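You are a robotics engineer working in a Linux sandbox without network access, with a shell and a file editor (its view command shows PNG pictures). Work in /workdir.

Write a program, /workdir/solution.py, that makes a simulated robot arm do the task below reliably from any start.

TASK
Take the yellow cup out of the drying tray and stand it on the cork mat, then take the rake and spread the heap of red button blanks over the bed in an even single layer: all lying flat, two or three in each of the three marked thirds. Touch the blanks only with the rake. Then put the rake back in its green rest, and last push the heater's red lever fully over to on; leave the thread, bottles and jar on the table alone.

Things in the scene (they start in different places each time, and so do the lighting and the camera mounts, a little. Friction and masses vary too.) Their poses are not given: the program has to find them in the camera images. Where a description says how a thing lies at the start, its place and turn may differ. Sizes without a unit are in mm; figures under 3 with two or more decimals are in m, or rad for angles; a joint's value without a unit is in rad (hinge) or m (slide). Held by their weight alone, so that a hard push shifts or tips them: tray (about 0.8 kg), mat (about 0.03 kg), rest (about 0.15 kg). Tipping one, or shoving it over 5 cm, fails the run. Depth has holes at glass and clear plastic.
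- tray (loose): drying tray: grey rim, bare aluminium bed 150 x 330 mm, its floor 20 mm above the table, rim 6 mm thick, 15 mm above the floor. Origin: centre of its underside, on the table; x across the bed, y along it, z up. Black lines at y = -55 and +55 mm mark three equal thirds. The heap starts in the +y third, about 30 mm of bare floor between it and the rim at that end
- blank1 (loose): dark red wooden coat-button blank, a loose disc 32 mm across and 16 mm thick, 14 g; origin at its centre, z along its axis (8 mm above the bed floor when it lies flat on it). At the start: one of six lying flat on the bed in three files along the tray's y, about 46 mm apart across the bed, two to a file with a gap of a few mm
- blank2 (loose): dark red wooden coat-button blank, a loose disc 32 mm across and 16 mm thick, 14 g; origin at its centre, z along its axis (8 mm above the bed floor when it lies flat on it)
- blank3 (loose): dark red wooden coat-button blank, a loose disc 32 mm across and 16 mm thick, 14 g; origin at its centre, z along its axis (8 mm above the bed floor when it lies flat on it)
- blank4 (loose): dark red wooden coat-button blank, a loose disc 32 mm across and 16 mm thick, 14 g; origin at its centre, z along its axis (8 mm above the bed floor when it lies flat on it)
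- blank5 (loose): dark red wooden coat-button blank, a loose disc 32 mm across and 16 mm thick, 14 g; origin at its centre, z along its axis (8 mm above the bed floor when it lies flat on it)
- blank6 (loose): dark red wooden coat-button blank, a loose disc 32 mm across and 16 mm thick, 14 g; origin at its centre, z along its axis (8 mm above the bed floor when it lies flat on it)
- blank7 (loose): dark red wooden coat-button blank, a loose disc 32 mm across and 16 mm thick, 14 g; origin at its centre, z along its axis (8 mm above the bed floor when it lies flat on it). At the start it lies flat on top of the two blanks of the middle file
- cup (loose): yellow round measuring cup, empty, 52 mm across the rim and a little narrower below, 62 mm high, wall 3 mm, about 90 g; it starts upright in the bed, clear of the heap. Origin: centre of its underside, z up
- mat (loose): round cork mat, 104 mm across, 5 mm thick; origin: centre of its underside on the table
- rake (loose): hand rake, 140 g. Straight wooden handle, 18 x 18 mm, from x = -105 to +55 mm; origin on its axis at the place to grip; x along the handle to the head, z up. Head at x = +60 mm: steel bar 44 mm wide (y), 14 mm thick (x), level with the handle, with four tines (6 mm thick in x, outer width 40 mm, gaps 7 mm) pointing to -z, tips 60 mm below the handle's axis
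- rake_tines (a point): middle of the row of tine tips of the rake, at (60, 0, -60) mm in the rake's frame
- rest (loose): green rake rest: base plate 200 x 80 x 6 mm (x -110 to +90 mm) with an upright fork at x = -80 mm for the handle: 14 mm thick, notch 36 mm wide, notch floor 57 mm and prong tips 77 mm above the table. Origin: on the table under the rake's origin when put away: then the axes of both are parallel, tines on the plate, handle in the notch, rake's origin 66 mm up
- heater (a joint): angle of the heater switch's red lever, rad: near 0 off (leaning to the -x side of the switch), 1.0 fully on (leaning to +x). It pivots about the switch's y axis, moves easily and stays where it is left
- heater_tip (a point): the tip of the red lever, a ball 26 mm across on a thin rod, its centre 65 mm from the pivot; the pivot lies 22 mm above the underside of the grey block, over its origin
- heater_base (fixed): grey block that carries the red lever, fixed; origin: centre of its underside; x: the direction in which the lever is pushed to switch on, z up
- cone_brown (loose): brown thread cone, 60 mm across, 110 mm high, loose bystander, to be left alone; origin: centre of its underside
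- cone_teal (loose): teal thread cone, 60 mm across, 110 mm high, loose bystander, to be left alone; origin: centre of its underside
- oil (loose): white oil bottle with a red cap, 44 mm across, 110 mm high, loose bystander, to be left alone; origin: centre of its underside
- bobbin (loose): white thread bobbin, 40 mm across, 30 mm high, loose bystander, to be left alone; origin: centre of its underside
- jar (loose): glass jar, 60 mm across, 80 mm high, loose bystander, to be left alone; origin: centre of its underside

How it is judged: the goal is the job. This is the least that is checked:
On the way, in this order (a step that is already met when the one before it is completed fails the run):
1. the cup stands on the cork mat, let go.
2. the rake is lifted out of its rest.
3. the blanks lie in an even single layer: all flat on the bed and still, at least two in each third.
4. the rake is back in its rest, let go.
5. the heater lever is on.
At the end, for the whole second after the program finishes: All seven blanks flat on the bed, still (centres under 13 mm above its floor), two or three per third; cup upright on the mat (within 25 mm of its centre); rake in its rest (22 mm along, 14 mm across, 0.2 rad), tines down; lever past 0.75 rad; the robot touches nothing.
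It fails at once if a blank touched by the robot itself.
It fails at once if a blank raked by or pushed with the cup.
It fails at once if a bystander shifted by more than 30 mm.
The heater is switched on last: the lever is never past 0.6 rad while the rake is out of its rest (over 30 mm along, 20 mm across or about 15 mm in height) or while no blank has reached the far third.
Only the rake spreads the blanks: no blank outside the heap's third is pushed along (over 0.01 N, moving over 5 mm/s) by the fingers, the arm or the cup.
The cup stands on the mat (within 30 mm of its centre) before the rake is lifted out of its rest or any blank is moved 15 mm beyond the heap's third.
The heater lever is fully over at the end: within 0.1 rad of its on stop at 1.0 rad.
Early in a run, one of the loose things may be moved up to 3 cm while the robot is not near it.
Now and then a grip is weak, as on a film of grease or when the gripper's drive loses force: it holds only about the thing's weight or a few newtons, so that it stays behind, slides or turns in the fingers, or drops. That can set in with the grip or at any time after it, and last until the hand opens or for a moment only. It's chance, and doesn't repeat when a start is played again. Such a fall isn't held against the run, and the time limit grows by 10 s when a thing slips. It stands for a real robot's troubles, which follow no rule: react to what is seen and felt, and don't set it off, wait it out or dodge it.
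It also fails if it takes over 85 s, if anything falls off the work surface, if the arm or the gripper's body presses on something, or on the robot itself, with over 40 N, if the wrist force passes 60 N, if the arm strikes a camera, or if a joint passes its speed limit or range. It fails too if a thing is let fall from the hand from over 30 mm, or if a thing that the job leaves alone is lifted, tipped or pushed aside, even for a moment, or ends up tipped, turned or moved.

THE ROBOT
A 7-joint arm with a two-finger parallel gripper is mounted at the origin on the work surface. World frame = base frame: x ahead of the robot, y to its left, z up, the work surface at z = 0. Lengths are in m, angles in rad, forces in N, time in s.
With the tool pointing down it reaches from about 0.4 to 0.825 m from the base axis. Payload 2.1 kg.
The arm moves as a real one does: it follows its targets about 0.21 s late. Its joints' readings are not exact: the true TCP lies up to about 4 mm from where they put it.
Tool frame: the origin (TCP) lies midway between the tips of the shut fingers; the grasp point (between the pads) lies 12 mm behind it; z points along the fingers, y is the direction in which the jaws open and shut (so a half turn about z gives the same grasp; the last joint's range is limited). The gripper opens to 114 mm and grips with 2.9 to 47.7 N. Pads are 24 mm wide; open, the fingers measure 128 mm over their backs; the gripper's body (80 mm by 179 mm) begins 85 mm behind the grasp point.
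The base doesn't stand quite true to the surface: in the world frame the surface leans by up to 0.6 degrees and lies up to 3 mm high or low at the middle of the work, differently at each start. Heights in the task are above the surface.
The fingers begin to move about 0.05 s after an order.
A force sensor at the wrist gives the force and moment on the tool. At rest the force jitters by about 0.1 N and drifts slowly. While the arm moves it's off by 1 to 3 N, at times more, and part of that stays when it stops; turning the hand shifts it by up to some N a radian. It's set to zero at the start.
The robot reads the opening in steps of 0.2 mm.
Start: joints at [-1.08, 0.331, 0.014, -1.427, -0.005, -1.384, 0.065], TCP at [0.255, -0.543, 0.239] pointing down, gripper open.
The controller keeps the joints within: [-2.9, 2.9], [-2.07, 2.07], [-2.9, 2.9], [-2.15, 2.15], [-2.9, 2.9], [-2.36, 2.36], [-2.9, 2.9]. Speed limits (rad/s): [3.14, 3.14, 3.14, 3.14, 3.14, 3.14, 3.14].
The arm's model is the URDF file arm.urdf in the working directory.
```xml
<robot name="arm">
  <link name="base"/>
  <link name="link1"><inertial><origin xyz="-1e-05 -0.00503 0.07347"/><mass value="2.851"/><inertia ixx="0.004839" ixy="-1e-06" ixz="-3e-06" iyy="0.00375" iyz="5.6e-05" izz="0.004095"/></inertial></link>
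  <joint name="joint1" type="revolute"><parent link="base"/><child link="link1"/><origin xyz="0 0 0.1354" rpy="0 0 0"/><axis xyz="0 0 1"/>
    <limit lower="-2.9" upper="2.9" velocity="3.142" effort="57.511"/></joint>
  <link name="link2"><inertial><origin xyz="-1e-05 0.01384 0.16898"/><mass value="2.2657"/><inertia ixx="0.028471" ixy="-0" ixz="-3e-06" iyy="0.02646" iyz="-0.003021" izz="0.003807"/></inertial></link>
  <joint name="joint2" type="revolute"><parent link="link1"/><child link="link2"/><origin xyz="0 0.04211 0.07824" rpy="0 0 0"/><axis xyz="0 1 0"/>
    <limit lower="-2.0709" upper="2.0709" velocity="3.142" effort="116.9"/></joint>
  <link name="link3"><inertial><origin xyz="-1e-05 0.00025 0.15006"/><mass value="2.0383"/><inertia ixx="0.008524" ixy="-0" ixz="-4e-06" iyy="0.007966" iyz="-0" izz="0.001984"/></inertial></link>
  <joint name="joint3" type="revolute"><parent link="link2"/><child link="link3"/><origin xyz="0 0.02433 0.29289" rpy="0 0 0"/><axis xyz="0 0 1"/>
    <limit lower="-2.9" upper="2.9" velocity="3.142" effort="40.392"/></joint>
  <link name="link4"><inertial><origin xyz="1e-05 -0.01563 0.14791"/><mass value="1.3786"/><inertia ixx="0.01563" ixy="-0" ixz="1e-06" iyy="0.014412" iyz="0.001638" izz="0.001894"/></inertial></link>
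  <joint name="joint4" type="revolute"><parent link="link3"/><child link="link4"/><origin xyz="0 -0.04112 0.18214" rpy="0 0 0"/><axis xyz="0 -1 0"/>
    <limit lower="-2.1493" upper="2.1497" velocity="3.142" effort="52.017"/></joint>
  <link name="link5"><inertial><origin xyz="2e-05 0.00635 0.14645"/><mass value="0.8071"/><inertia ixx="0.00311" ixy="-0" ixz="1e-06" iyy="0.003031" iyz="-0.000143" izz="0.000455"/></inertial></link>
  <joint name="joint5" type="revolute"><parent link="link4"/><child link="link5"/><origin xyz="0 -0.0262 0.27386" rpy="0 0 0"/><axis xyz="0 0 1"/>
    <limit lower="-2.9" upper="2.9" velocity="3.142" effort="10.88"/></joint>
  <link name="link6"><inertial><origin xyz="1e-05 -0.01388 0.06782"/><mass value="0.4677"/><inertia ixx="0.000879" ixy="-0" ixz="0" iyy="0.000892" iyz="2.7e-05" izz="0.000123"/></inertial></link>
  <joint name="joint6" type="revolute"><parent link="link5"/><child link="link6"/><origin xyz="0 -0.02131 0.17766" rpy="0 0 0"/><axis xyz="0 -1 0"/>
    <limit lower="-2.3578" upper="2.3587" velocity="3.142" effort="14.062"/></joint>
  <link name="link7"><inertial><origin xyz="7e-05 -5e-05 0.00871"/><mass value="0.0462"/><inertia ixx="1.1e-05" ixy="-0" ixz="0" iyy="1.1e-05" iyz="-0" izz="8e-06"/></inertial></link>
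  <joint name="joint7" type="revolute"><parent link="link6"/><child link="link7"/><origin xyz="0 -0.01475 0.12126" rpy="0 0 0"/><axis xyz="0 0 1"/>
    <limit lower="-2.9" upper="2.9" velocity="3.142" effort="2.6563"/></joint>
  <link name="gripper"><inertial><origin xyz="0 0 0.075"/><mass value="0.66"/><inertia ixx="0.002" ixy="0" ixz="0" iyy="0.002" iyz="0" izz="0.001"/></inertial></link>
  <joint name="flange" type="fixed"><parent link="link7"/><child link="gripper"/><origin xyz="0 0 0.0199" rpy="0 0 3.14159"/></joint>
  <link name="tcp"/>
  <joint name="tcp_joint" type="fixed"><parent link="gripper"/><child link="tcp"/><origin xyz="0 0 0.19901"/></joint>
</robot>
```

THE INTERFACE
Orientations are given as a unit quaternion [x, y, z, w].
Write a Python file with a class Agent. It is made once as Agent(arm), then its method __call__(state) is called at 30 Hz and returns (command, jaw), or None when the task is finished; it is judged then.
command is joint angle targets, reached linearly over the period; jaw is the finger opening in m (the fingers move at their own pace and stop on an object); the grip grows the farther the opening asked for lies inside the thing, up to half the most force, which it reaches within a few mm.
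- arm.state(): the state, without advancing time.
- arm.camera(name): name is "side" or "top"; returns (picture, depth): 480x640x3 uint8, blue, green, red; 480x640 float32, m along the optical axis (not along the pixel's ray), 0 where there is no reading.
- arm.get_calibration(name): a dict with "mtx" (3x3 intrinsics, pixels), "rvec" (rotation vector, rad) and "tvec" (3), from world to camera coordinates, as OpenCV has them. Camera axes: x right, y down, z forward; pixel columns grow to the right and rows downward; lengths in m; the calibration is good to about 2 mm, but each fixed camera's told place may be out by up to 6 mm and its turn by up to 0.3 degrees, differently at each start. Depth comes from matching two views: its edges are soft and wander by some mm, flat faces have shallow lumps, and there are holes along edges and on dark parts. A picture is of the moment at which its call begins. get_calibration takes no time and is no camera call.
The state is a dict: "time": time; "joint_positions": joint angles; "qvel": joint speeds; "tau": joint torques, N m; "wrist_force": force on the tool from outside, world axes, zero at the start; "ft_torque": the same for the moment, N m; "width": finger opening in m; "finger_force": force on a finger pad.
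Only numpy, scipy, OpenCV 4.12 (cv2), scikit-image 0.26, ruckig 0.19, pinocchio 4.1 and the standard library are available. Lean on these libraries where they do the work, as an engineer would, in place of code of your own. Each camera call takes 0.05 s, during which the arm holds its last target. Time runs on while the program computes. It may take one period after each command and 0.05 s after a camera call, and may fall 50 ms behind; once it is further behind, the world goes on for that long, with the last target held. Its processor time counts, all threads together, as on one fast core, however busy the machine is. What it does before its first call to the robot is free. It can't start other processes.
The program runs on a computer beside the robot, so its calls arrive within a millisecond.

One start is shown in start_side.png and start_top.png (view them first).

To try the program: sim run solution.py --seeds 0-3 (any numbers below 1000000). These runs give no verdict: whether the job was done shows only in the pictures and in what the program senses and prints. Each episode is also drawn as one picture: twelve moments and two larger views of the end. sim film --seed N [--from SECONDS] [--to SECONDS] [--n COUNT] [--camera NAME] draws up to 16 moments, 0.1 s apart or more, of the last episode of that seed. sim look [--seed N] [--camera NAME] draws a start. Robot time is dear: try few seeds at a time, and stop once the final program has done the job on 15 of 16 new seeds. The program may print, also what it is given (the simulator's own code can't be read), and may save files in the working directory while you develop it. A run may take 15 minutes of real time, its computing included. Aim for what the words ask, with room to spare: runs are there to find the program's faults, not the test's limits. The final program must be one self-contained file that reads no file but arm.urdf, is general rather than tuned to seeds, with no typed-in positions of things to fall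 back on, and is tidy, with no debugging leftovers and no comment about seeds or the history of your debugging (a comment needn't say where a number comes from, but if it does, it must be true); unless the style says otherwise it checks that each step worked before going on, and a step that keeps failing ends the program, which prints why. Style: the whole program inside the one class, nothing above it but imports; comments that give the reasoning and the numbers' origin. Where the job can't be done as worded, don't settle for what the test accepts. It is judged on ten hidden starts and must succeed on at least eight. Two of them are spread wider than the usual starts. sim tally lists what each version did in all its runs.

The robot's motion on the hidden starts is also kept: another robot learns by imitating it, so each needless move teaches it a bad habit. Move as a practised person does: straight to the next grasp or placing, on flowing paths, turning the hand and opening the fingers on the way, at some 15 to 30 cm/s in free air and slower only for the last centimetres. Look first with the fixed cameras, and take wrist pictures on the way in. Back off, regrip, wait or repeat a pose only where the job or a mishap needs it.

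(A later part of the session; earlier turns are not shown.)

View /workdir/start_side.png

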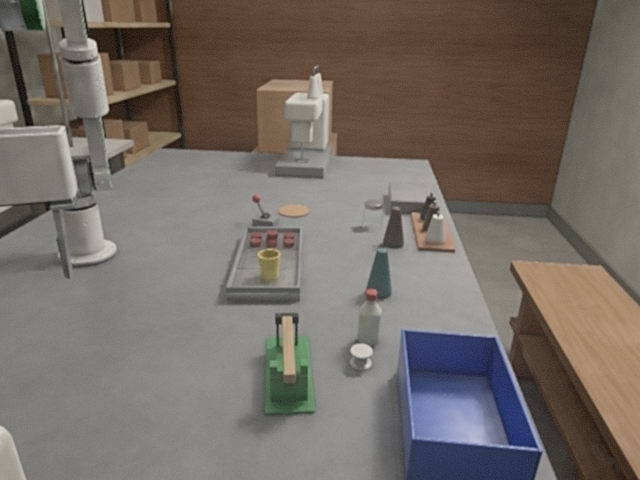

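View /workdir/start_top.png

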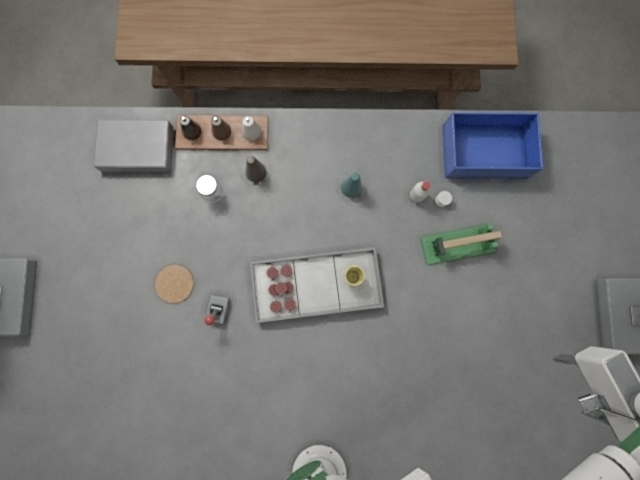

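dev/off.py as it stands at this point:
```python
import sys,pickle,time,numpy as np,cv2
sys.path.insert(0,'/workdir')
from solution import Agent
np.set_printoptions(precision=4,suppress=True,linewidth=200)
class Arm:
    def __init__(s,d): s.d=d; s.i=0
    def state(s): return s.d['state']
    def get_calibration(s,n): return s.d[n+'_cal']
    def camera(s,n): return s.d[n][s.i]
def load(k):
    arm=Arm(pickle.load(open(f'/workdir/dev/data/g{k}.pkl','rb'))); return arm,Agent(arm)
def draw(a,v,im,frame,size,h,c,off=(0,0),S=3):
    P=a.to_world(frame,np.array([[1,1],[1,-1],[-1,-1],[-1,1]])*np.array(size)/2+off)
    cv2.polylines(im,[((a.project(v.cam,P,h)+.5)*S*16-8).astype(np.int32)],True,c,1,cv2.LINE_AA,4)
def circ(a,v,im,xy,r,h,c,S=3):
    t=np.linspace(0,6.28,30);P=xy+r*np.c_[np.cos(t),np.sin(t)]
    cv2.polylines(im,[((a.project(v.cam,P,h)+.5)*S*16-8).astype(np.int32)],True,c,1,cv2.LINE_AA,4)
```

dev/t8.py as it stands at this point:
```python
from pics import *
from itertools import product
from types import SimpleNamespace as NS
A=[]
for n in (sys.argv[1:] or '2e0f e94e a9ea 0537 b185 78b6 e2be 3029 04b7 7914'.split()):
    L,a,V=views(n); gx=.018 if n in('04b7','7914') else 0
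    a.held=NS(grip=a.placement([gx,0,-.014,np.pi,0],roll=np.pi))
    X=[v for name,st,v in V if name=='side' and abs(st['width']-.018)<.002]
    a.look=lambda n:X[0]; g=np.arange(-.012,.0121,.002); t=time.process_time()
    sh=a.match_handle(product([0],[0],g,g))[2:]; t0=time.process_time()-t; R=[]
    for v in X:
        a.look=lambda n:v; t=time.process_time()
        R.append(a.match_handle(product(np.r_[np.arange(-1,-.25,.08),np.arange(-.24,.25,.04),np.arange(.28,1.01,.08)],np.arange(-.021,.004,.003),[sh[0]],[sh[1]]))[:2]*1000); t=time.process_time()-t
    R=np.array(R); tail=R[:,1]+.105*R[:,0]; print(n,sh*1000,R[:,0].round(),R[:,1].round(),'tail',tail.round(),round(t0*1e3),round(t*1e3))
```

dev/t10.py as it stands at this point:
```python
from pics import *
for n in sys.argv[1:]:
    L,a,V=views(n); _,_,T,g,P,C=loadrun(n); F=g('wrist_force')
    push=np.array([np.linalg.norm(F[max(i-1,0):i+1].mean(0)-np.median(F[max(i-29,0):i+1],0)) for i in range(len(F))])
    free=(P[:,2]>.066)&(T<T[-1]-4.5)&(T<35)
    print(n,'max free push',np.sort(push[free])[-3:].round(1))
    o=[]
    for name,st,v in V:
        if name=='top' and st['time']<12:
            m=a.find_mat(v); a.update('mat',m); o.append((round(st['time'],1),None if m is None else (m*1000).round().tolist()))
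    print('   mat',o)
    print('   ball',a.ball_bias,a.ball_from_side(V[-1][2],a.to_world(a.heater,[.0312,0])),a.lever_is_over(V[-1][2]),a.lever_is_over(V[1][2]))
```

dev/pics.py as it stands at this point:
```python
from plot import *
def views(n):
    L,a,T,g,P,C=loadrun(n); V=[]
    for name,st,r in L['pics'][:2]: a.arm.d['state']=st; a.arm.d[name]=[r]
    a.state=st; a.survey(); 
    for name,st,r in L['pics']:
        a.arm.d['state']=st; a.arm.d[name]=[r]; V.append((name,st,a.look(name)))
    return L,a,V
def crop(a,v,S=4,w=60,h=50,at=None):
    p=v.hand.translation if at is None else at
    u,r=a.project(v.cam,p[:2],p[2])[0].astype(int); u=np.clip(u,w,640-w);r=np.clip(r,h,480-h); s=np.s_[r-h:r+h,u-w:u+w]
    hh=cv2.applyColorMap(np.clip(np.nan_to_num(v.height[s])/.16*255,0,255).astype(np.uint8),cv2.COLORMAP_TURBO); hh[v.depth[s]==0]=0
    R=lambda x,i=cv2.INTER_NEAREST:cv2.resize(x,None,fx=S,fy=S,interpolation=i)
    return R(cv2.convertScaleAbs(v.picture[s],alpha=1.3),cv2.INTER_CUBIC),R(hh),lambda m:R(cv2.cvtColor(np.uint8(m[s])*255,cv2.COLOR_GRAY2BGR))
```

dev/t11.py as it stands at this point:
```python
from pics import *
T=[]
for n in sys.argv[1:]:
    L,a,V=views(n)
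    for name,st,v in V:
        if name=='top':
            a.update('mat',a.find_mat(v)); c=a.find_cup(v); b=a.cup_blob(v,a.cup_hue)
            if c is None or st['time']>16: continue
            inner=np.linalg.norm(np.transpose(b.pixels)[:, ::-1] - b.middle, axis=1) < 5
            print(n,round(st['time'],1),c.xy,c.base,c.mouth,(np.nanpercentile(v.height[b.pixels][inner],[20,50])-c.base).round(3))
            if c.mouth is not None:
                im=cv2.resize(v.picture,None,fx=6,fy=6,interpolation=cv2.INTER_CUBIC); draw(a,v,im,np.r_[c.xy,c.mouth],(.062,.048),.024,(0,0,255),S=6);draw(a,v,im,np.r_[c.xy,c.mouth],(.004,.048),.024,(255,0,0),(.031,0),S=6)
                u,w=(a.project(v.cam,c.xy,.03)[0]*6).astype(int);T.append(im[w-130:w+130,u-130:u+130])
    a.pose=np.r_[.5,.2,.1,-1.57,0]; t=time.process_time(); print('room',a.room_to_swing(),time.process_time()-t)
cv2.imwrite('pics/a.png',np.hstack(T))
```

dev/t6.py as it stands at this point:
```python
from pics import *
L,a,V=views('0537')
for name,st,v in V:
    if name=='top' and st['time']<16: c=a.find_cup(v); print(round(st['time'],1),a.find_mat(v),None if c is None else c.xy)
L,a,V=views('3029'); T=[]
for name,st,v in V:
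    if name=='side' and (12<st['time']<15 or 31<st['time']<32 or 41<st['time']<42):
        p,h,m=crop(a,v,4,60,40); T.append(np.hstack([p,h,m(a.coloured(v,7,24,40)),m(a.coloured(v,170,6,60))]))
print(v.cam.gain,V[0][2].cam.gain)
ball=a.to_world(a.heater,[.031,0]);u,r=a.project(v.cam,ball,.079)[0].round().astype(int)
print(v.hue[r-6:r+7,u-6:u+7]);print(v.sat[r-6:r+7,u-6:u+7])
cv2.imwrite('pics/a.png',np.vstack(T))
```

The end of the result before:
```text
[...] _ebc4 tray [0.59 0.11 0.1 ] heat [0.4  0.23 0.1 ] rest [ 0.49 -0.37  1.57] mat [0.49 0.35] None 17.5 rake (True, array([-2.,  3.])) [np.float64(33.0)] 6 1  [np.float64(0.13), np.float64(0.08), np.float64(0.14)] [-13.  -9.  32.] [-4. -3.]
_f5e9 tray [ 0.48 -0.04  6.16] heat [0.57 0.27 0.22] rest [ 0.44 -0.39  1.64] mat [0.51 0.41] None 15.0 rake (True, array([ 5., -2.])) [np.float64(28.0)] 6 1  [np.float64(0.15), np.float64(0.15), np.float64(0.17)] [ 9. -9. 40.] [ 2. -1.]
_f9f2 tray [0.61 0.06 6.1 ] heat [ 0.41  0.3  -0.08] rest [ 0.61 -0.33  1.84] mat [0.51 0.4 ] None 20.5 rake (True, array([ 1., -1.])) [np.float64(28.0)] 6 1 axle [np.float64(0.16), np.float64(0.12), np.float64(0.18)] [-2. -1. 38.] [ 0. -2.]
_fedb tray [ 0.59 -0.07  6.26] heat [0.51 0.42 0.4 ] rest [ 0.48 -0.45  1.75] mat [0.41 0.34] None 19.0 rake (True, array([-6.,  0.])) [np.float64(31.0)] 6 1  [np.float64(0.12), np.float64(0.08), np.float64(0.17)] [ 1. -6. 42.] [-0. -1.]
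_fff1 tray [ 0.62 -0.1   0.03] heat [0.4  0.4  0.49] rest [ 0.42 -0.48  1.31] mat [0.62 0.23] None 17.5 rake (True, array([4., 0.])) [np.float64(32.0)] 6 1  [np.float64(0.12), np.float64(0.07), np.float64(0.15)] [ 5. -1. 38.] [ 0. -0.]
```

```bash
cd /workdir && cat > dev/t16.py <<'E'
from off import *
import glob,importlib.util
sp=importlib.util.spec_from_file_location('old','dev/sol_v8.py'); old=importlib.util.module_from_spec(sp); sp.loader.exec_module(old)
R={'new':[],'old':[]}; H=[]; D=[]
for f in sorted(glob.glob('dev/data/g*.pkl')):
    k=f.split('/g')[1][:-4]; arm,a=load(k); o=old.Agent(arm); ok=0
    for nm,x in (('new',a),('old',o)):
        x.state=arm.state()
        try: v=x.survey()
        except Exception as e: continue
        r=x.find_rake(v); ok+=1
        R[nm].append(np.r_[x.to_local(x.rest,r.frame[:2])*1000,(r.frame[2]-x.rest[2]+3.14159)%6.28318-3.14159])
        if nm=='new':
            cup=x.cup_blob(v,x.cup_hue)
            for b in x.blobs(v,x.coloured(v,4,40,14),80):
                if b.top>.05 and b.length<.11 and np.linalg.norm(b.xy-cup.xy)>.05: H.append((b.hue,x.cup_hue,b.hue-x.cup_hue,np.median(v.chroma[b.pixels]),b.top*1000,b.width*1000,b.length*1000))
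            c=x.find_cup(v)
        else: D.append(np.r_[(a.mat-o.mat)*1000,(c.xy-o.find_cup(v).xy)*1000,(a.rest-o.rest)*1000,(a.heater-o.heater)*1000])
for k,x in R.items(): print(k,len(x),np.mean(x,0),np.std(x,0),np.abs(x).max(0))
print(len(H)); print(np.percentile(H,[0,10,50,90,100],axis=0)); print(np.mean(D,0).round(1),np.std(D,0).round(1),np.abs(D).max(0).round(1),sep='\n')
E
python3 dev/t16.py; python3 dev/t8.py e94e a9ea 0537 b185 78b6 e2be 3029 04b7 7914; python3 dev/t10.py e94e a9ea 0537 b185 78b6 e2be 3029 04b7 7914
```

```text
new 56 [-0.9349 -0.6111 -0.0015] [3.1715 2.0875 0.0116] [6.9456 6.5592 0.0246]
old 51 [-0.843  -0.849   0.0001] [3.5994 1.7568 0.0114] [7.2318 4.0624 0.029 ]
9
[[  8.      16.     -10.5     16.     105.4334  19.0858  50.8937]
 [  8.      16.4    -10.1     16.     105.8752  20.1475  52.017 ]
 [  9.      18.      -9.      16.     107.3876  22.8356  54.3981]
 [ 11.      20.2     -7.4     17.     107.8938  25.7881  57.383 ]
 [ 11.      21.      -7.      17.     108.2862  27.9322  58.5937]]
[  0.1   0.4   0.2   0.2   0.2  -1.    1.   -0.1   0.2 -17.6]
[ 0.4  0.3  0.7  0.6  1.   1.5  8.8  1.3  0.6 21.6]
[ 0.9  1.1  1.7  1.4  2.2  5.4 32.2  3.9  1.5 60. ]
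e94e [2. 6.] [  0.   0.  80.   0.   0.   0. -40.   0.   0.] [-0. -6.  3. -0.  3.  3.  3.  3.  3.] tail [-0. -6. 11. -0.  3.  3. -1.  3.  3.] 5 9
a9ea [-4.  2.] [ 0.  0. 40.  0.  0.  0. 40. 40.  0. 40. 40. 40. 40.  0. 40.  0. 80.] [-0. -0. -3. -3. -3. -3. -6. -6. -3. -6. -3. -6. -6. -3. -6. -6. -6.] tail [-0. -0.  1. -3. -3. -3. -2. -2. -3. -2.  1. -2. -2. -3. -2. -6.  2.] 6 9
0537 [-2.  0.] [ 40.  40.   0.   0. -40.  40.] [-3. -0.  3.  3.  3. -0.] tail [ 1.  4.  3.  3. -1.  4.] 5 8
b185 [ 4. -4.] [ 40.   0.   0.   0.   0.   0. -40.   0.] [-3. -0. -3. -3. -3. -0. -0. -0.] tail [ 1. -0. -3. -3. -3. -0. -4. -0.] 6 9
78b6 [-2. -2.] [ 0.  0. 40.  0. 40.  0.] [-0. -0.  3. -0.  3. -0.] tail [-0. -0.  7. -0.  7. -0.] 5 8
e2be [0. 0.] [ 40.  40.   0.   0. -40.   0.] [-3. -3. -0. -0.  3. -0.] tail [ 1.  1. -0. -0. -1. -0.] 5 9
3029 [-12.  12.] [ 80.  40. 120.  80.  40.  80.  40. 120.  80. 160.  40.] [-0.  3.  3.  3. -3. -3. -0.  3. -0.  3.  3.] tail [ 8.  7. 16. 11.  1.  5.  4. 16.  8. 20.  7.] 6 9
04b7 [12. -8.] [  0. -80. -40. -40.   0.  40.  40.   0.   0.] [-0.  3. -0.  3. -0.  3.  3. -0. -0.] tail [-0. -5. -4. -1. -0.  7.  7. -0. -0.] 6 10
7914 [0. 2.] [  0.  40. -40. -80. -80. -80.   0.  40. -40.   0.] [-0. -0. -6. -9. -6. -9. -0. -0.  3. -3.] tail [ -0.   4. -10. -17. -14. -17.  -0.   4.  -1.  -3.] 6 9
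e94e max free push [2.9 3.1 3.2]
   mat [(0.0, [387.0, 327.0]), (3.7, [411.0, 317.0]), (6.2, [411.0, 317.0]), (8.0, [410.0, 317.0]), (10.1, [411.0, 314.0])]
   ball [ 1.7483 -0.3001] [2.8336 0.4866] True False
a9ea max free push [4.1 4.1 4.5]
   mat [(0.0, [574.0, 394.0]), (3.0, [591.0, 385.0]), (7.4, [591.0, 385.0]), (9.3, None)]
   ball [-1.3493 -1.4629] None False False
0537 max free push [2.6 2.7 2.9]
   mat [(0.0, [548.0, 450.0]), (3.5, [548.0, 450.0]), (8.8, [520.0, 462.0]), (11.5, [520.0, 461.0])]
   ball [-1.5141 -1.4821] [-1.9126 -1.4563] True False
b185 max free push [3.  3.6 3.6]
   mat [(0.0, [478.0, 388.0]), (3.1, [502.0, 385.0]), (6.9, [502.0, 385.0]), (8.3, [502.0, 385.0]), (10.7, [502.0, 385.0])]
   ball [ 1.4044 -1.7175] [ 2.6831 -0.5161] True False
78b6 max free push [2.9 2.9 3.8]
   mat [(0.0, [573.0, 380.0]), (3.4, [559.0, 373.0]), (8.4, [559.0, 372.0]), (10.3, [559.0, 372.0])]
   ball [-1.0095 -1.4641] [ 0.1094 -1.1311] True False
e2be max free push [2.7 2.8 2.8]
   mat [(0.0, [394.0, 438.0]), (2.8, [409.0, 441.0]), (8.9, [409.0, 440.0]), (11.0, [409.0, 440.0])]
   ball [-0.6191 -1.2398] [-0.7601  0.475 ] True False
3029 max free push [2.7 2.9 3. ]
   mat [(0.0, [614.0, 327.0]), (3.5, [633.0, 335.0]), (8.3, [631.0, 334.0]), (10.1, [631.0, 334.0])]
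   ball [-4.961 -1.661] [-3.8756 -0.5067] True False
04b7 max free push [2.8 2.9 3.8]
   mat [(0.0, [490.0, 249.0]), (2.9, [505.0, 259.0]), (6.2, [505.0, 259.0]), (7.9, [505.0, 259.0]), (12.0, [505.0, 257.0])]
   ball [-1.4398 -2.0003] [-0.5615 -1.4387] True False
7914 max free push [2.7 2.7 3.1]
   mat [(0.1, [384.0, 369.0]), (3.4, [405.0, 361.0]), (8.5, [406.0, 361.0]), (10.5, [406.0, 361.0])]
   ball [ 0.7648 -2.4624] [ 1.1314 -1.386 ] True False
```

```bash
cd /workdir && cat > dev/t17.py <<'E'
from pics import *
T=[]
for n in sys.argv[1:]:
    L,a,V=views(n)
    X=[v for name,st,v in V if name=='side' and abs(st['width']-.018)<.002][:7]
    cols=[]
    for v in X:
        im,h,M=crop(a,v,S=3,w=36,h=26)
        sat=cv2.cvtColor(v.picture,cv2.COLOR_BGR2HSV)[...,1]
        cols.append(np.vstack([im,M(a.coloured(v,6,28,0)&(sat>25)),M(a.coloured(v,6,28,12))]))
    T.append(np.hstack(cols))
cv2.imwrite('pics/a.png',np.vstack(T))
E
python3 dev/t17.py 3029 e94e
for c in 8 10 12 15 18; do echo C=$c; sed -i "s/self.coloured(view, 6, 28, [0-9]*)/self.coloured(view, 6, 28, $c)/" solution.py; python3 dev/t8.py e94e a9ea 0537 b185 78b6 e2be 3029 04b7 | sed 's/\] \[.*tail/] /'; done
```

View /workdir/pics/a.png

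```text
C=8
e94e [0. 6.]  [-0. -6.  3. -0.  3.  3.  3.  3. -7.] 6 10
a9ea [-4.  2.]  [-0. -0. -3. -3. -0. -3. -2. -3. -3. -6. -3. -2. -3. -3. -3. -3. -3.] 6 8
0537 [-4.  0.]  [-0.  4.  3.  3. -1. -0.] 6 8
b185 [ 6. -6.]  [-0. -0. -7. -3. -0. -0. -4. -0.] 6 9
78b6 [ 0. -4.]  [-0. -0.  3. -0.  3. -4.] 5 8
e2be [0. 0.]  [ 1.  1. -4. -4. -5. -0.] 6 9
3029 [-4.  2.]  [ 4.  4.  3. -1. -0.  3.  4.  3.  4.  3.  4.] 5 8
04b7 [ 12. -12.]  [-4. -4. -7. -4. -3. -0. -0. -3. -7.] 6 10
C=10
e94e [2. 6.]  [-0.  3.  7. -0.  3.  3. -1.  3.  3.] 6 9
a9ea [-4.  2.]  [-0. -0.  1. -3. -0. -3. -2. -6. -3. -3.  1. -2. -2. -3. -2. -3. -3.] 6 9
0537 [-2.  0.]  [-0.  4.  3.  3.  7. -0.] 6 9
b185 [ 4. -4.]  [-0. -0. -4. -3. -4. -0. -4. -0.] 6 9
78b6 [ 0. -4.]  [-0. -0.  3. -0.  3. -4.] 5 8
e2be [0. 0.]  [ 1.  1. -0. -4. -1. -0.] 5 8
3029 [-12.  12.]  [-0.  7.  7.  7. -0. -3.  4. 11.  7. 20.  4.] 5 8
04b7 [ 12. -10.]  [-0. -0. -8. -4. -0.  3.  3. -0. -4.] 6 10
C=12
e94e [2. 6.]  [-0. -6. 11. -0.  3.  3. -1.  3.  3.] 6 8
a9ea [-4.  2.]  [-0. -0.  1. -3. -3. -3. -2. -2. -3. -2.  1. -2. -2. -3. -2. -6.  2.] 6 9
0537 [-2.  0.]  [ 1.  4.  3.  3. -1.  4.] 5 9
b185 [ 4. -4.]  [ 1. -0. -3. -3. -3. -0. -4. -0.] 6 10
78b6 [-2. -2.]  [-0. -0.  7. -0.  7. -0.] 5 9
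e2be [0. 0.]  [ 1.  1. -0. -0. -1. -0.] 6 9
3029 [-12.  12.]  [ 8.  7. 16. 11.  1.  5.  4. 16.  8. 20.  7.] 5 8
04b7 [12. -8.]  [-0. -5. -4. -1. -0.  7.  7. -0. -0.] 6 10
C=15
e94e [2. 6.]  [-0. -6. 11. -0.  3.  3.  3.  7.  4.] 6 9
a9ea [-4.  2.]  [-0.  4.  1. -2. -3.  1. -2. -2.  2.  2.  2.  2. -1.  1. -2. -2.  2.] 6 8
0537 [0. 0.]  [1. 4. 3. 3. 7. 4.] 6 9
b185 [ 4. -4.]  [ 1.  4. -3. -0. -3.  1. -3. -0.] 6 9
78b6 [-2. -2.]  [-0. -0. -0. -0. -0. -0.] 5 8
e2be [0. 0.]  [ 2.  2. -0. -0. -1.  1.] 5 9
3029 [-12.  12.]  [14. 13. 16. 16. 11. 10.  8. 16. 11. 41. 13.] 5 9
04b7 [12. -8.]  [-0. -1. -4. -1.  3.  7.  7. -0. -0.] 6 9
C=18
e94e [0. 8.]  [-0. -6. 11.  4.  7.  7.  7.  7.  4.] 6 9
a9ea [-4.  2.]  [1. 8. 2. 2. 1. 1. 2. 2. 2. 5. 4. 2. 4. 1. 4. 2. 4.] 5 8
0537 [0. 0.]  [2. 4. 3. 7. 7. 4.] 5 9
b185 [ 4. -4.]  [ 2.  4. -2.  1. -2.  1.  1. -0.] 6 10
78b6 [-2. -2.]  [-0.  4.  4. -0.  4. -0.] 6 9
e2be [0. 0.]  [ 2.  2.  1.  1. -1.  2.] 6 9
3029 [-6. 12.]  [21. 21.  7. 11. 19. 18. 20. 16. 20. 24. 21.] 6 9
04b7 [12. -8.]  [-0. -4. -0. -1.  3.  7.  7.  5. -0.] 6 11
```

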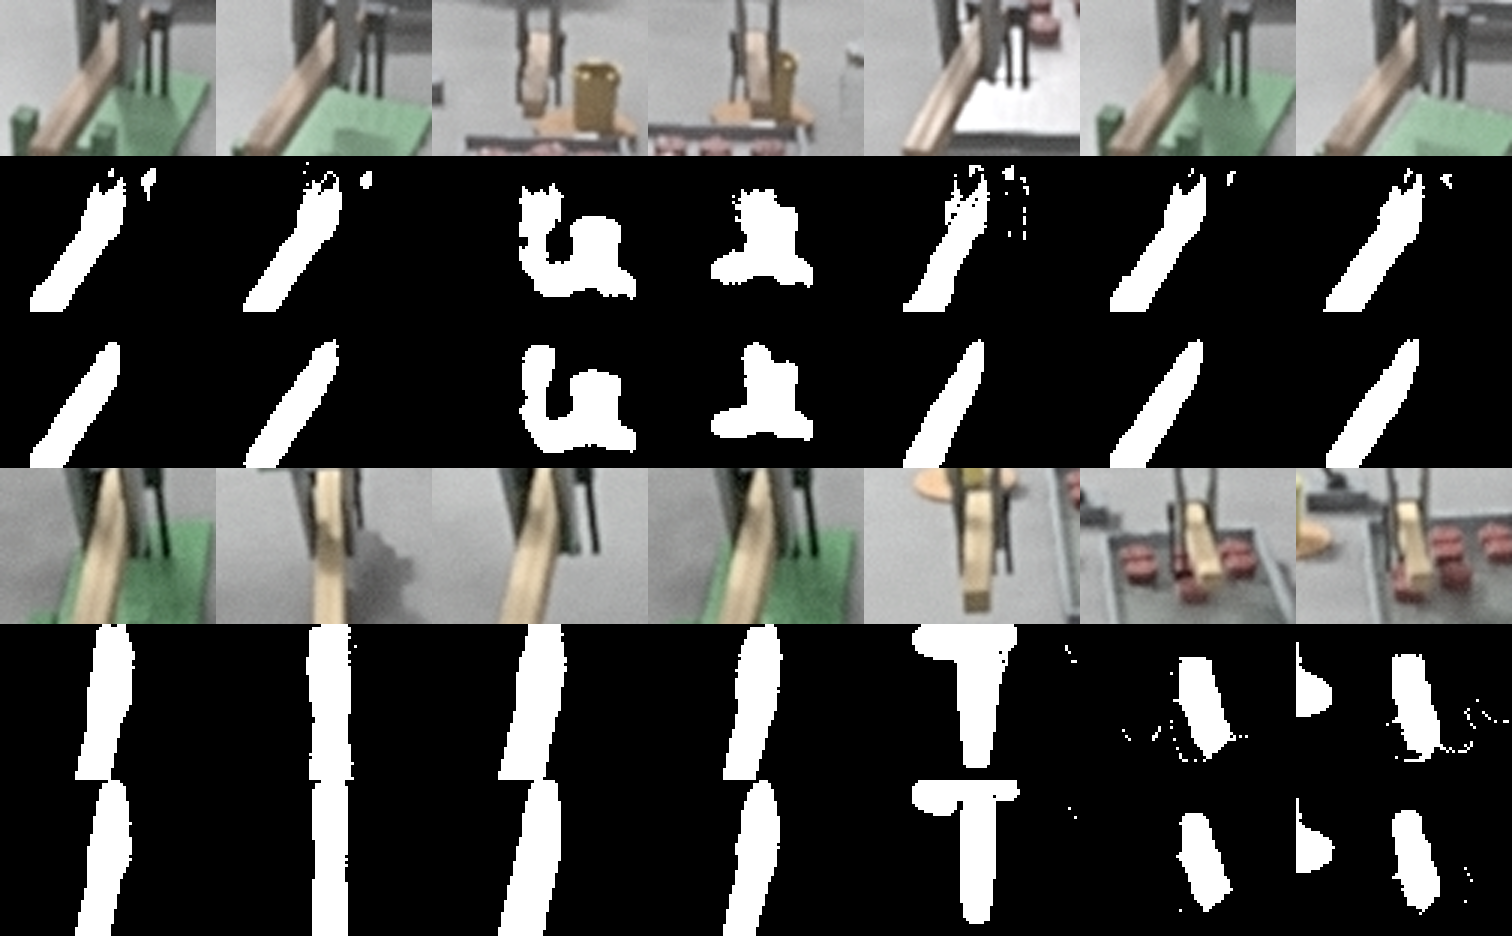

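```bash
cd /workdir && for c in 5 6 7 8 9; do echo C=$c; sed -i "s/self.coloured(view, 6, 28, [0-9]*)/self.coloured(view, 6, 28, $c)/" solution.py; python3 dev/t8.py e94e a9ea 0537 b185 78b6 e2be 3029 04b7 7914| sed 's/\] \[.*tail/] /'; done; sed -i "s/self.coloured(view, 6, 28, [0-9]*)/self.coloured(view, 6, 28, 7)/" solution.py;  python3 dev/t8.py e94e a9ea 0537 b185 78b6 e2be 3029 04b7 7914
```

```text
C=5
e94e [2. 4.]  [-0.  3.  7. -1.  3. -5. -1. -1. -0.] 6 9
a9ea [-4.  0.]  [-0. -4. -3. -3. -4. -7. -6. -7. -3. -6. -3. -3. -3. -3. -3. -3. -3.] 6 8
0537 [-6.  2.]  [ -0.   4.  -5.  -1. -10.  -4.] 6 9
b185 [ 6. -6.]  [-0. -4. -7. -8. -1. -0. -4. -0.] 6 9
78b6 [ 0. -4.]  [-0. -0.  3. -0. -1. -5.] 6 9
e2be [0. 0.]  [-0. -0. -5. -4. -5. -3.] 6 9
3029 [-2. -2.]  [-0. -0.  3. -0. -0. -0. -0. -0. -0. -0. -0.] 5 9
04b7 [ 12. -12.]  [-4. -4. -7. -4. -3. -0. -0. -4. -7.] 6 10
7914 [ 4. -4.]  [ -0.  -0. -22. -26. -22. -17.  -0.  -0. -16.  -3.] 6 10
C=6
e94e [0. 6.]  [-0. -6.  3. -0.  3.  3. -1.  3. -0.] 6 9
a9ea [-4.  0.]  [-0. -4. -3. -3. -4. -3. -6. -7. -3. -6. -3. -6. -3. -3. -3. -3. -3.] 6 9
0537 [-6.  2.]  [-0.  4. -5. -1. -5. -4.] 6 9
b185 [ 6. -6.]  [-0. -0. -7. -8. -0. -0. -4. -0.] 6 9
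78b6 [ 0. -4.]  [-0. -0.  3. -0. -1. -4.] 5 9
e2be [0. 0.]  [-0. -0. -4. -4. -5. -0.] 6 9
3029 [-2. -2.]  [-0. -0.  3. -0. -0. -0. -0. -0. -0. -0. -0.] 5 9
04b7 [ 12. -12.]  [-4. -4. -7. -4. -3. -0. -0. -3. -7.] 6 11
7914 [ 6. -6.]  [ -0.  -0. -17. -25. -29. -17.  -0.  -0. -14.  -4.] 6 9
C=7
e94e [0. 6.]  [ -0. -10.   3.  -0.   3.   3.   3.   3.  -0.] 6 9
a9ea [-4.  2.]  [-0. -1. -0. -3. -0. -3. -4. -3. -3. -6. -3. -3. -3. -3. -3. -3. -3.] 6 8
0537 [-6.  2.]  [-0.  4. -5. -1. -5. -3.] 6 9
b185 [ 6. -6.]  [-0. -0. -7. -8. -0. -0. -4. -0.] 5 9
78b6 [ 0. -4.]  [-0. -0.  3. -0.  3. -4.] 5 8
e2be [0. 0.]  [ 1.  1. -4. -4. -5. -0.] 6 9
3029 [-2. -2.]  [ 1. -0.  3. -0. -0. -0. -0. -0. -0. -0. -0.] 6 9
04b7 [ 12. -12.]  [-4. -4. -7. -4. -3. -0. -0. -3. -7.] 7 11
7914 [0. 0.]  [ -0.  -0. -19. -14. -19. -17.  -0.  -3.  -7.  -3.] 6 9
C=8
e94e [0. 6.]  [-0. -6.  3. -0.  3.  3.  3.  3. -7.] 6 10
a9ea [-4.  2.]  [-0. -0. -3. -3. -0. -3. -2. -3. -3. -6. -3. -2. -3. -3. -3. -3. -3.] 6 9
0537 [-4.  0.]  [-0.  4.  3.  3. -1. -0.] 6 9
b185 [ 6. -6.]  [-0. -0. -7. -3. -0. -0. -4. -0.] 6 10
78b6 [ 0. -4.]  [-0. -0.  3. -0.  3. -4.] 6 9
e2be [0. 0.]  [ 1.  1. -4. -4. -5. -0.] 5 9
3029 [-4.  2.]  [ 4.  4.  3. -1. -0.  3.  4.  3.  4.  3.  4.] 6 9
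04b7 [ 12. -12.]  [-4. -4. -7. -4. -3. -0. -0. -3. -7.] 6 10
7914 [0. 0.]  [ -0.   1. -19. -17. -19. -17.  -0.  -3.  -3.  -3.] 6 10
C=9
e94e [0. 6.]  [-0. -6. -0. -0.  3.  3.  3.  3. -7.] 6 9
a9ea [-4.  2.]  [-0. -0. -3. -3. -0. -3. -2. -3. -3. -3. -3. -2. -3. -3. -2. -3. -3.] 5 7
0537 [-4.  0.]  [-0.  4.  3.  3. -1. -0.] 6 9
b185 [ 6. -6.]  [-0. -0. -4. -3. -4. -0. -4. -0.] 5 9
78b6 [ 0. -4.]  [-0. -0.  3. -0.  3. -4.] 5 8
e2be [0. 0.]  [ 1.  1. -0. -4. -1. -0.] 5 8
3029 [-4.  2.]  [ 4.  4.  3.  3. -0.  5.  4.  3.  4.  7.  4.] 5 8
04b7 [ 12. -10.]  [-0. -0. -8. -4. -0.  3.  3. -0. -4.] 6 10
7914 [0. 0.]  [ -0.   1. -10. -22. -19. -22.  -0.  -3.  -3.  -3.] 6 10
e94e [0. 6.] [  0. -40.   0.   0.   0.   0.   0.   0.   0.] [-0. -6.  3. -0.  3.  3.  3.  3. -0.] tail [ -0. -10.   3.  -0.   3.   3.   3.   3.  -0.] 7 9
a9ea [-4.  2.] [  0. -40.   0.   0.   0.   0. -40.   0.   0.   0.   0.   0.   0.   0.   0.   0.   0.] [-0.  3. -0. -3. -0. -3. -0. -3. -3. -6. -3. -3. -3. -3. -3. -3. -3.] tail [-0. -1. -0. -3. -0. -3. -4. -3. -3. -6. -3. -3. -3. -3. -3. -3. -3.] 6 8
0537 [-6.  2.] [  0.  40. -80. -40. -80.   0.] [-0. -0.  3.  3.  3. -3.] tail [-0.  4. -5. -1. -5. -3.] 6 9
b185 [ 6. -6.] [  0.   0. -40. -80.   0.   0. -40.   0.] [-0. -0. -3. -0. -0. -0. -0. -0.] tail [-0. -0. -7. -8. -0. -0. -4. -0.] 7 10
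78b6 [ 0. -4.] [  0.   0.   0.   0.   0. -40.] [-0. -0.  3. -0.  3. -0.] tail [-0. -0.  3. -0.  3. -4.] 6 9
e2be [0. 0.] [ 40.  40. -40. -40. -80.   0.] [-3. -3. -0. -0.  3. -0.] tail [ 1.  1. -4. -4. -5. -0.] 6 9
3029 [-2. -2.] [40.  0.  0.  0.  0.  0.  0.  0.  0.  0.  0.] [-3. -0.  3. -0. -0. -0. -0. -0. -0. -0. -0.] tail [ 1. -0.  3. -0. -0. -0. -0. -0. -0. -0. -0.] 6 8
04b7 [ 12. -12.] [-40. -40. -40. -40.   0.   0.   0.   0. -40.] [-0. -0. -3. -0. -3. -0. -0. -3. -3.] tail [-4. -4. -7. -4. -3. -0. -0. -3. -7.] 7 12
7914 [0. 0.] [   0.    0. -120.  -80. -120.  -80.    0.    0.  -40.    0.] [-0. -0. -6. -6. -6. -9. -0. -3. -3. -3.] tail [ -0.  -0. -19. -14. -19. -17.  -0.  -3.  -7.  -3.] 6 9
```

```bash
cd /workdir && sed -i "s/self.coloured(view, 6, 28, [0-9]*)/self.coloured(view, 6, 28, 8)/" solution.py && cat > dev/t18.py <<'E'
from pics import *
for n in sys.argv[1:]:
    L,a,V=views(n); c=a.find_cup(V[0][2]); print(n,'bias',a.cup_bias)
    for name,st,v in V[2:]:
        if name=='side' and (st['width']>.08 or abs(st['width']-.049)<.004) and st['time']<16:
            f=a.cup_foot(v); tips=v.hand.translation
            if f is None: print('   ',round(st['time'],1),st['width'],None); continue
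            print('   ',round(st['time'],1),round(st['width'],3),'moved',((f[:2]-c.xy)*1000).round() if st['width']>.08 else '', 'slid',round(1000*(tips[2]-a.surface(tips)-a.CUP_GRIP-f[2])) if st['width']<.08 else '')
E
python3 dev/t18.py e94e a9ea 0537 b185 78b6 e2be 3029 04b7 7914; python3 dev/t11.py e94e a9ea 0537 b185 78b6 e2be 3029 04b7 7914
```

View /workdir/pics/a.png

```text
e94e bias [ 0.004  -0.0189  0.0367]
    3.1 0.09 moved [-0.  0.] slid 
    7.3 0.09 moved [-0.  1.] slid 
    9.9 0.049 moved  slid -2
a9ea bias [-0.0013 -0.0079  0.0346]
    2.3 0.09 moved [0. 1.] slid 
0537 bias [-0.0042 -0.0058  0.0401]
    2.9 0.09 moved [-0. -0.] slid 
    5.9 0.05 moved  slid 0
    10.8 0.09 moved [-30. 396.] slid 
    12.7 0.05 moved  slid 1
b185 bias [ 0.0021 -0.0052  0.0371]
    2.4 0.09 moved [-0.  2.] slid 
78b6 bias [-0.0028 -0.0007  0.0369]
    2.7 0.09 moved [-0.  1.] slid 
    5.6 0.049 moved  slid -1
e2be bias [-0.0004 -0.0116  0.0349]
    2.2 0.09 moved [0. 1.] slid 
    5.9 0.05 moved  slid -1
3029 bias [-0.0139 -0.0078  0.0385]
    2.8 0.09 moved [ 1. -1.] slid 
    5.6 0.05 moved  slid -4
04b7 bias [-0.0025 -0.004   0.0403]
    2.2 0.09 moved [ 0. -1.] slid 
7914 bias [ 0.0038 -0.0014  0.0362]
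    2.7 0.09 moved [ 0. -1.] slid 
    5.6 0.05 moved  slid -1
e94e 0.0 [0.6271 0.1003] 0.02 None [0.003 0.006]
e94e 6.2 [0.6275 0.0991] 0.02 None [0.003 0.008]
e94e 13.0 [0.4107 0.3202] 0.005 None [0.004 0.007]
e94e 15.0 [0.4106 0.3203] 0.005 None [0.003 0.007]
room [ 0.3861  0.2109  0.0218 -1.0708  0.    ] 0.0044029899999999955
a9ea 0.0 [ 0.6117 -0.1679] 0.02 None [0.008 0.012]
a9ea 7.4 [0.5367 0.2726] 0.0 2.4 [0.043 0.046]
a9ea 13.2 [0.5714 0.2429] 0.0 2.0 [0.042 0.045]
room [ 0.5158  0.2181  0.0212 -1.1708  0.    ] 0.0026730499999998436
0537 0.0 [0.5792 0.0591] 0.02 None [0.005 0.007]
0537 8.8 [0.5511 0.4529] 0.005 None [0.006 0.013]
0537 15.7 [0.5253 0.4606] 0.005 None [0.005 0.009]
room [ 0.3902  0.4017  0.0231 -0.4708  0.    ] 0.005984250000000024
b185 0.0 [ 0.584 -0.093] 0.02 None [0.003 0.006]
b185 8.3 [0.5054 0.1863] 0.0 1.84 [0.043 0.046]
b185 14.4 [0.4599 0.1947] 0.0 2.0 [0.043 0.047]
room [ 0.4388  0.2397  0.0225 -1.0708  0.    ] 0.0037019700000002764
78b6 0.0 [0.5219 0.0277] 0.02 None [0.003 0.005]
78b6 8.4 [0.5575 0.3771] 0.005 None [0.006 0.014]
78b6 10.3 [0.5577 0.3772] 0.005 None [0.005 0.013]
room [ 0.4283  0.3608  0.0227 -0.8708  0.    ] 0.005800370000000221
e2be 0.0 [ 0.5111 -0.1333] 0.02 None [0.004 0.006]
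e2be 8.9 [0.4119 0.4496] 0.005 None [0.004 0.009]
e2be 11.0 [0.4114 0.4491] 0.005 None [0.006 0.011]
room [ 0.4388  0.2397  0.0206 -1.0708  0.    ] 0.003833709999999879
3029 0.0 [0.6233 0.0154] 0.02 None [0.002 0.004]
3029 8.3 [0.6434 0.3419] 0.005 None [0.005 0.011]
3029 10.1 [0.6439 0.3425] 0.005 None [0.005 0.011]
room [ 0.4388  0.2397  0.0215 -1.0708  0.    ] 0.004330519999999893
04b7 0.0 [ 0.5798 -0.164 ] 0.02 None [0.003 0.006]
04b7 6.2 [ 0.4367 -0.0184] 0.0 2.0 [0.044 0.047]
04b7 12.0 [0.4864 0.1479] 0.0 1.76 [0.042 0.044]
room [ 0.4777  0.1478  0.023  -1.2708  0.    ] 0.004325839999999914
7914 0.1 [0.4885 0.0339] 0.02 None [0.003 0.005]
7914 8.5 [0.4062 0.3654] 0.005 None [0.007 0.01 ]
7914 10.5 [0.4064 0.3652] 0.005 None [0.006 0.009]
room [ 0.3066  0.3156  0.0162 -0.7708  0.    ] 0.007875030000000116
```

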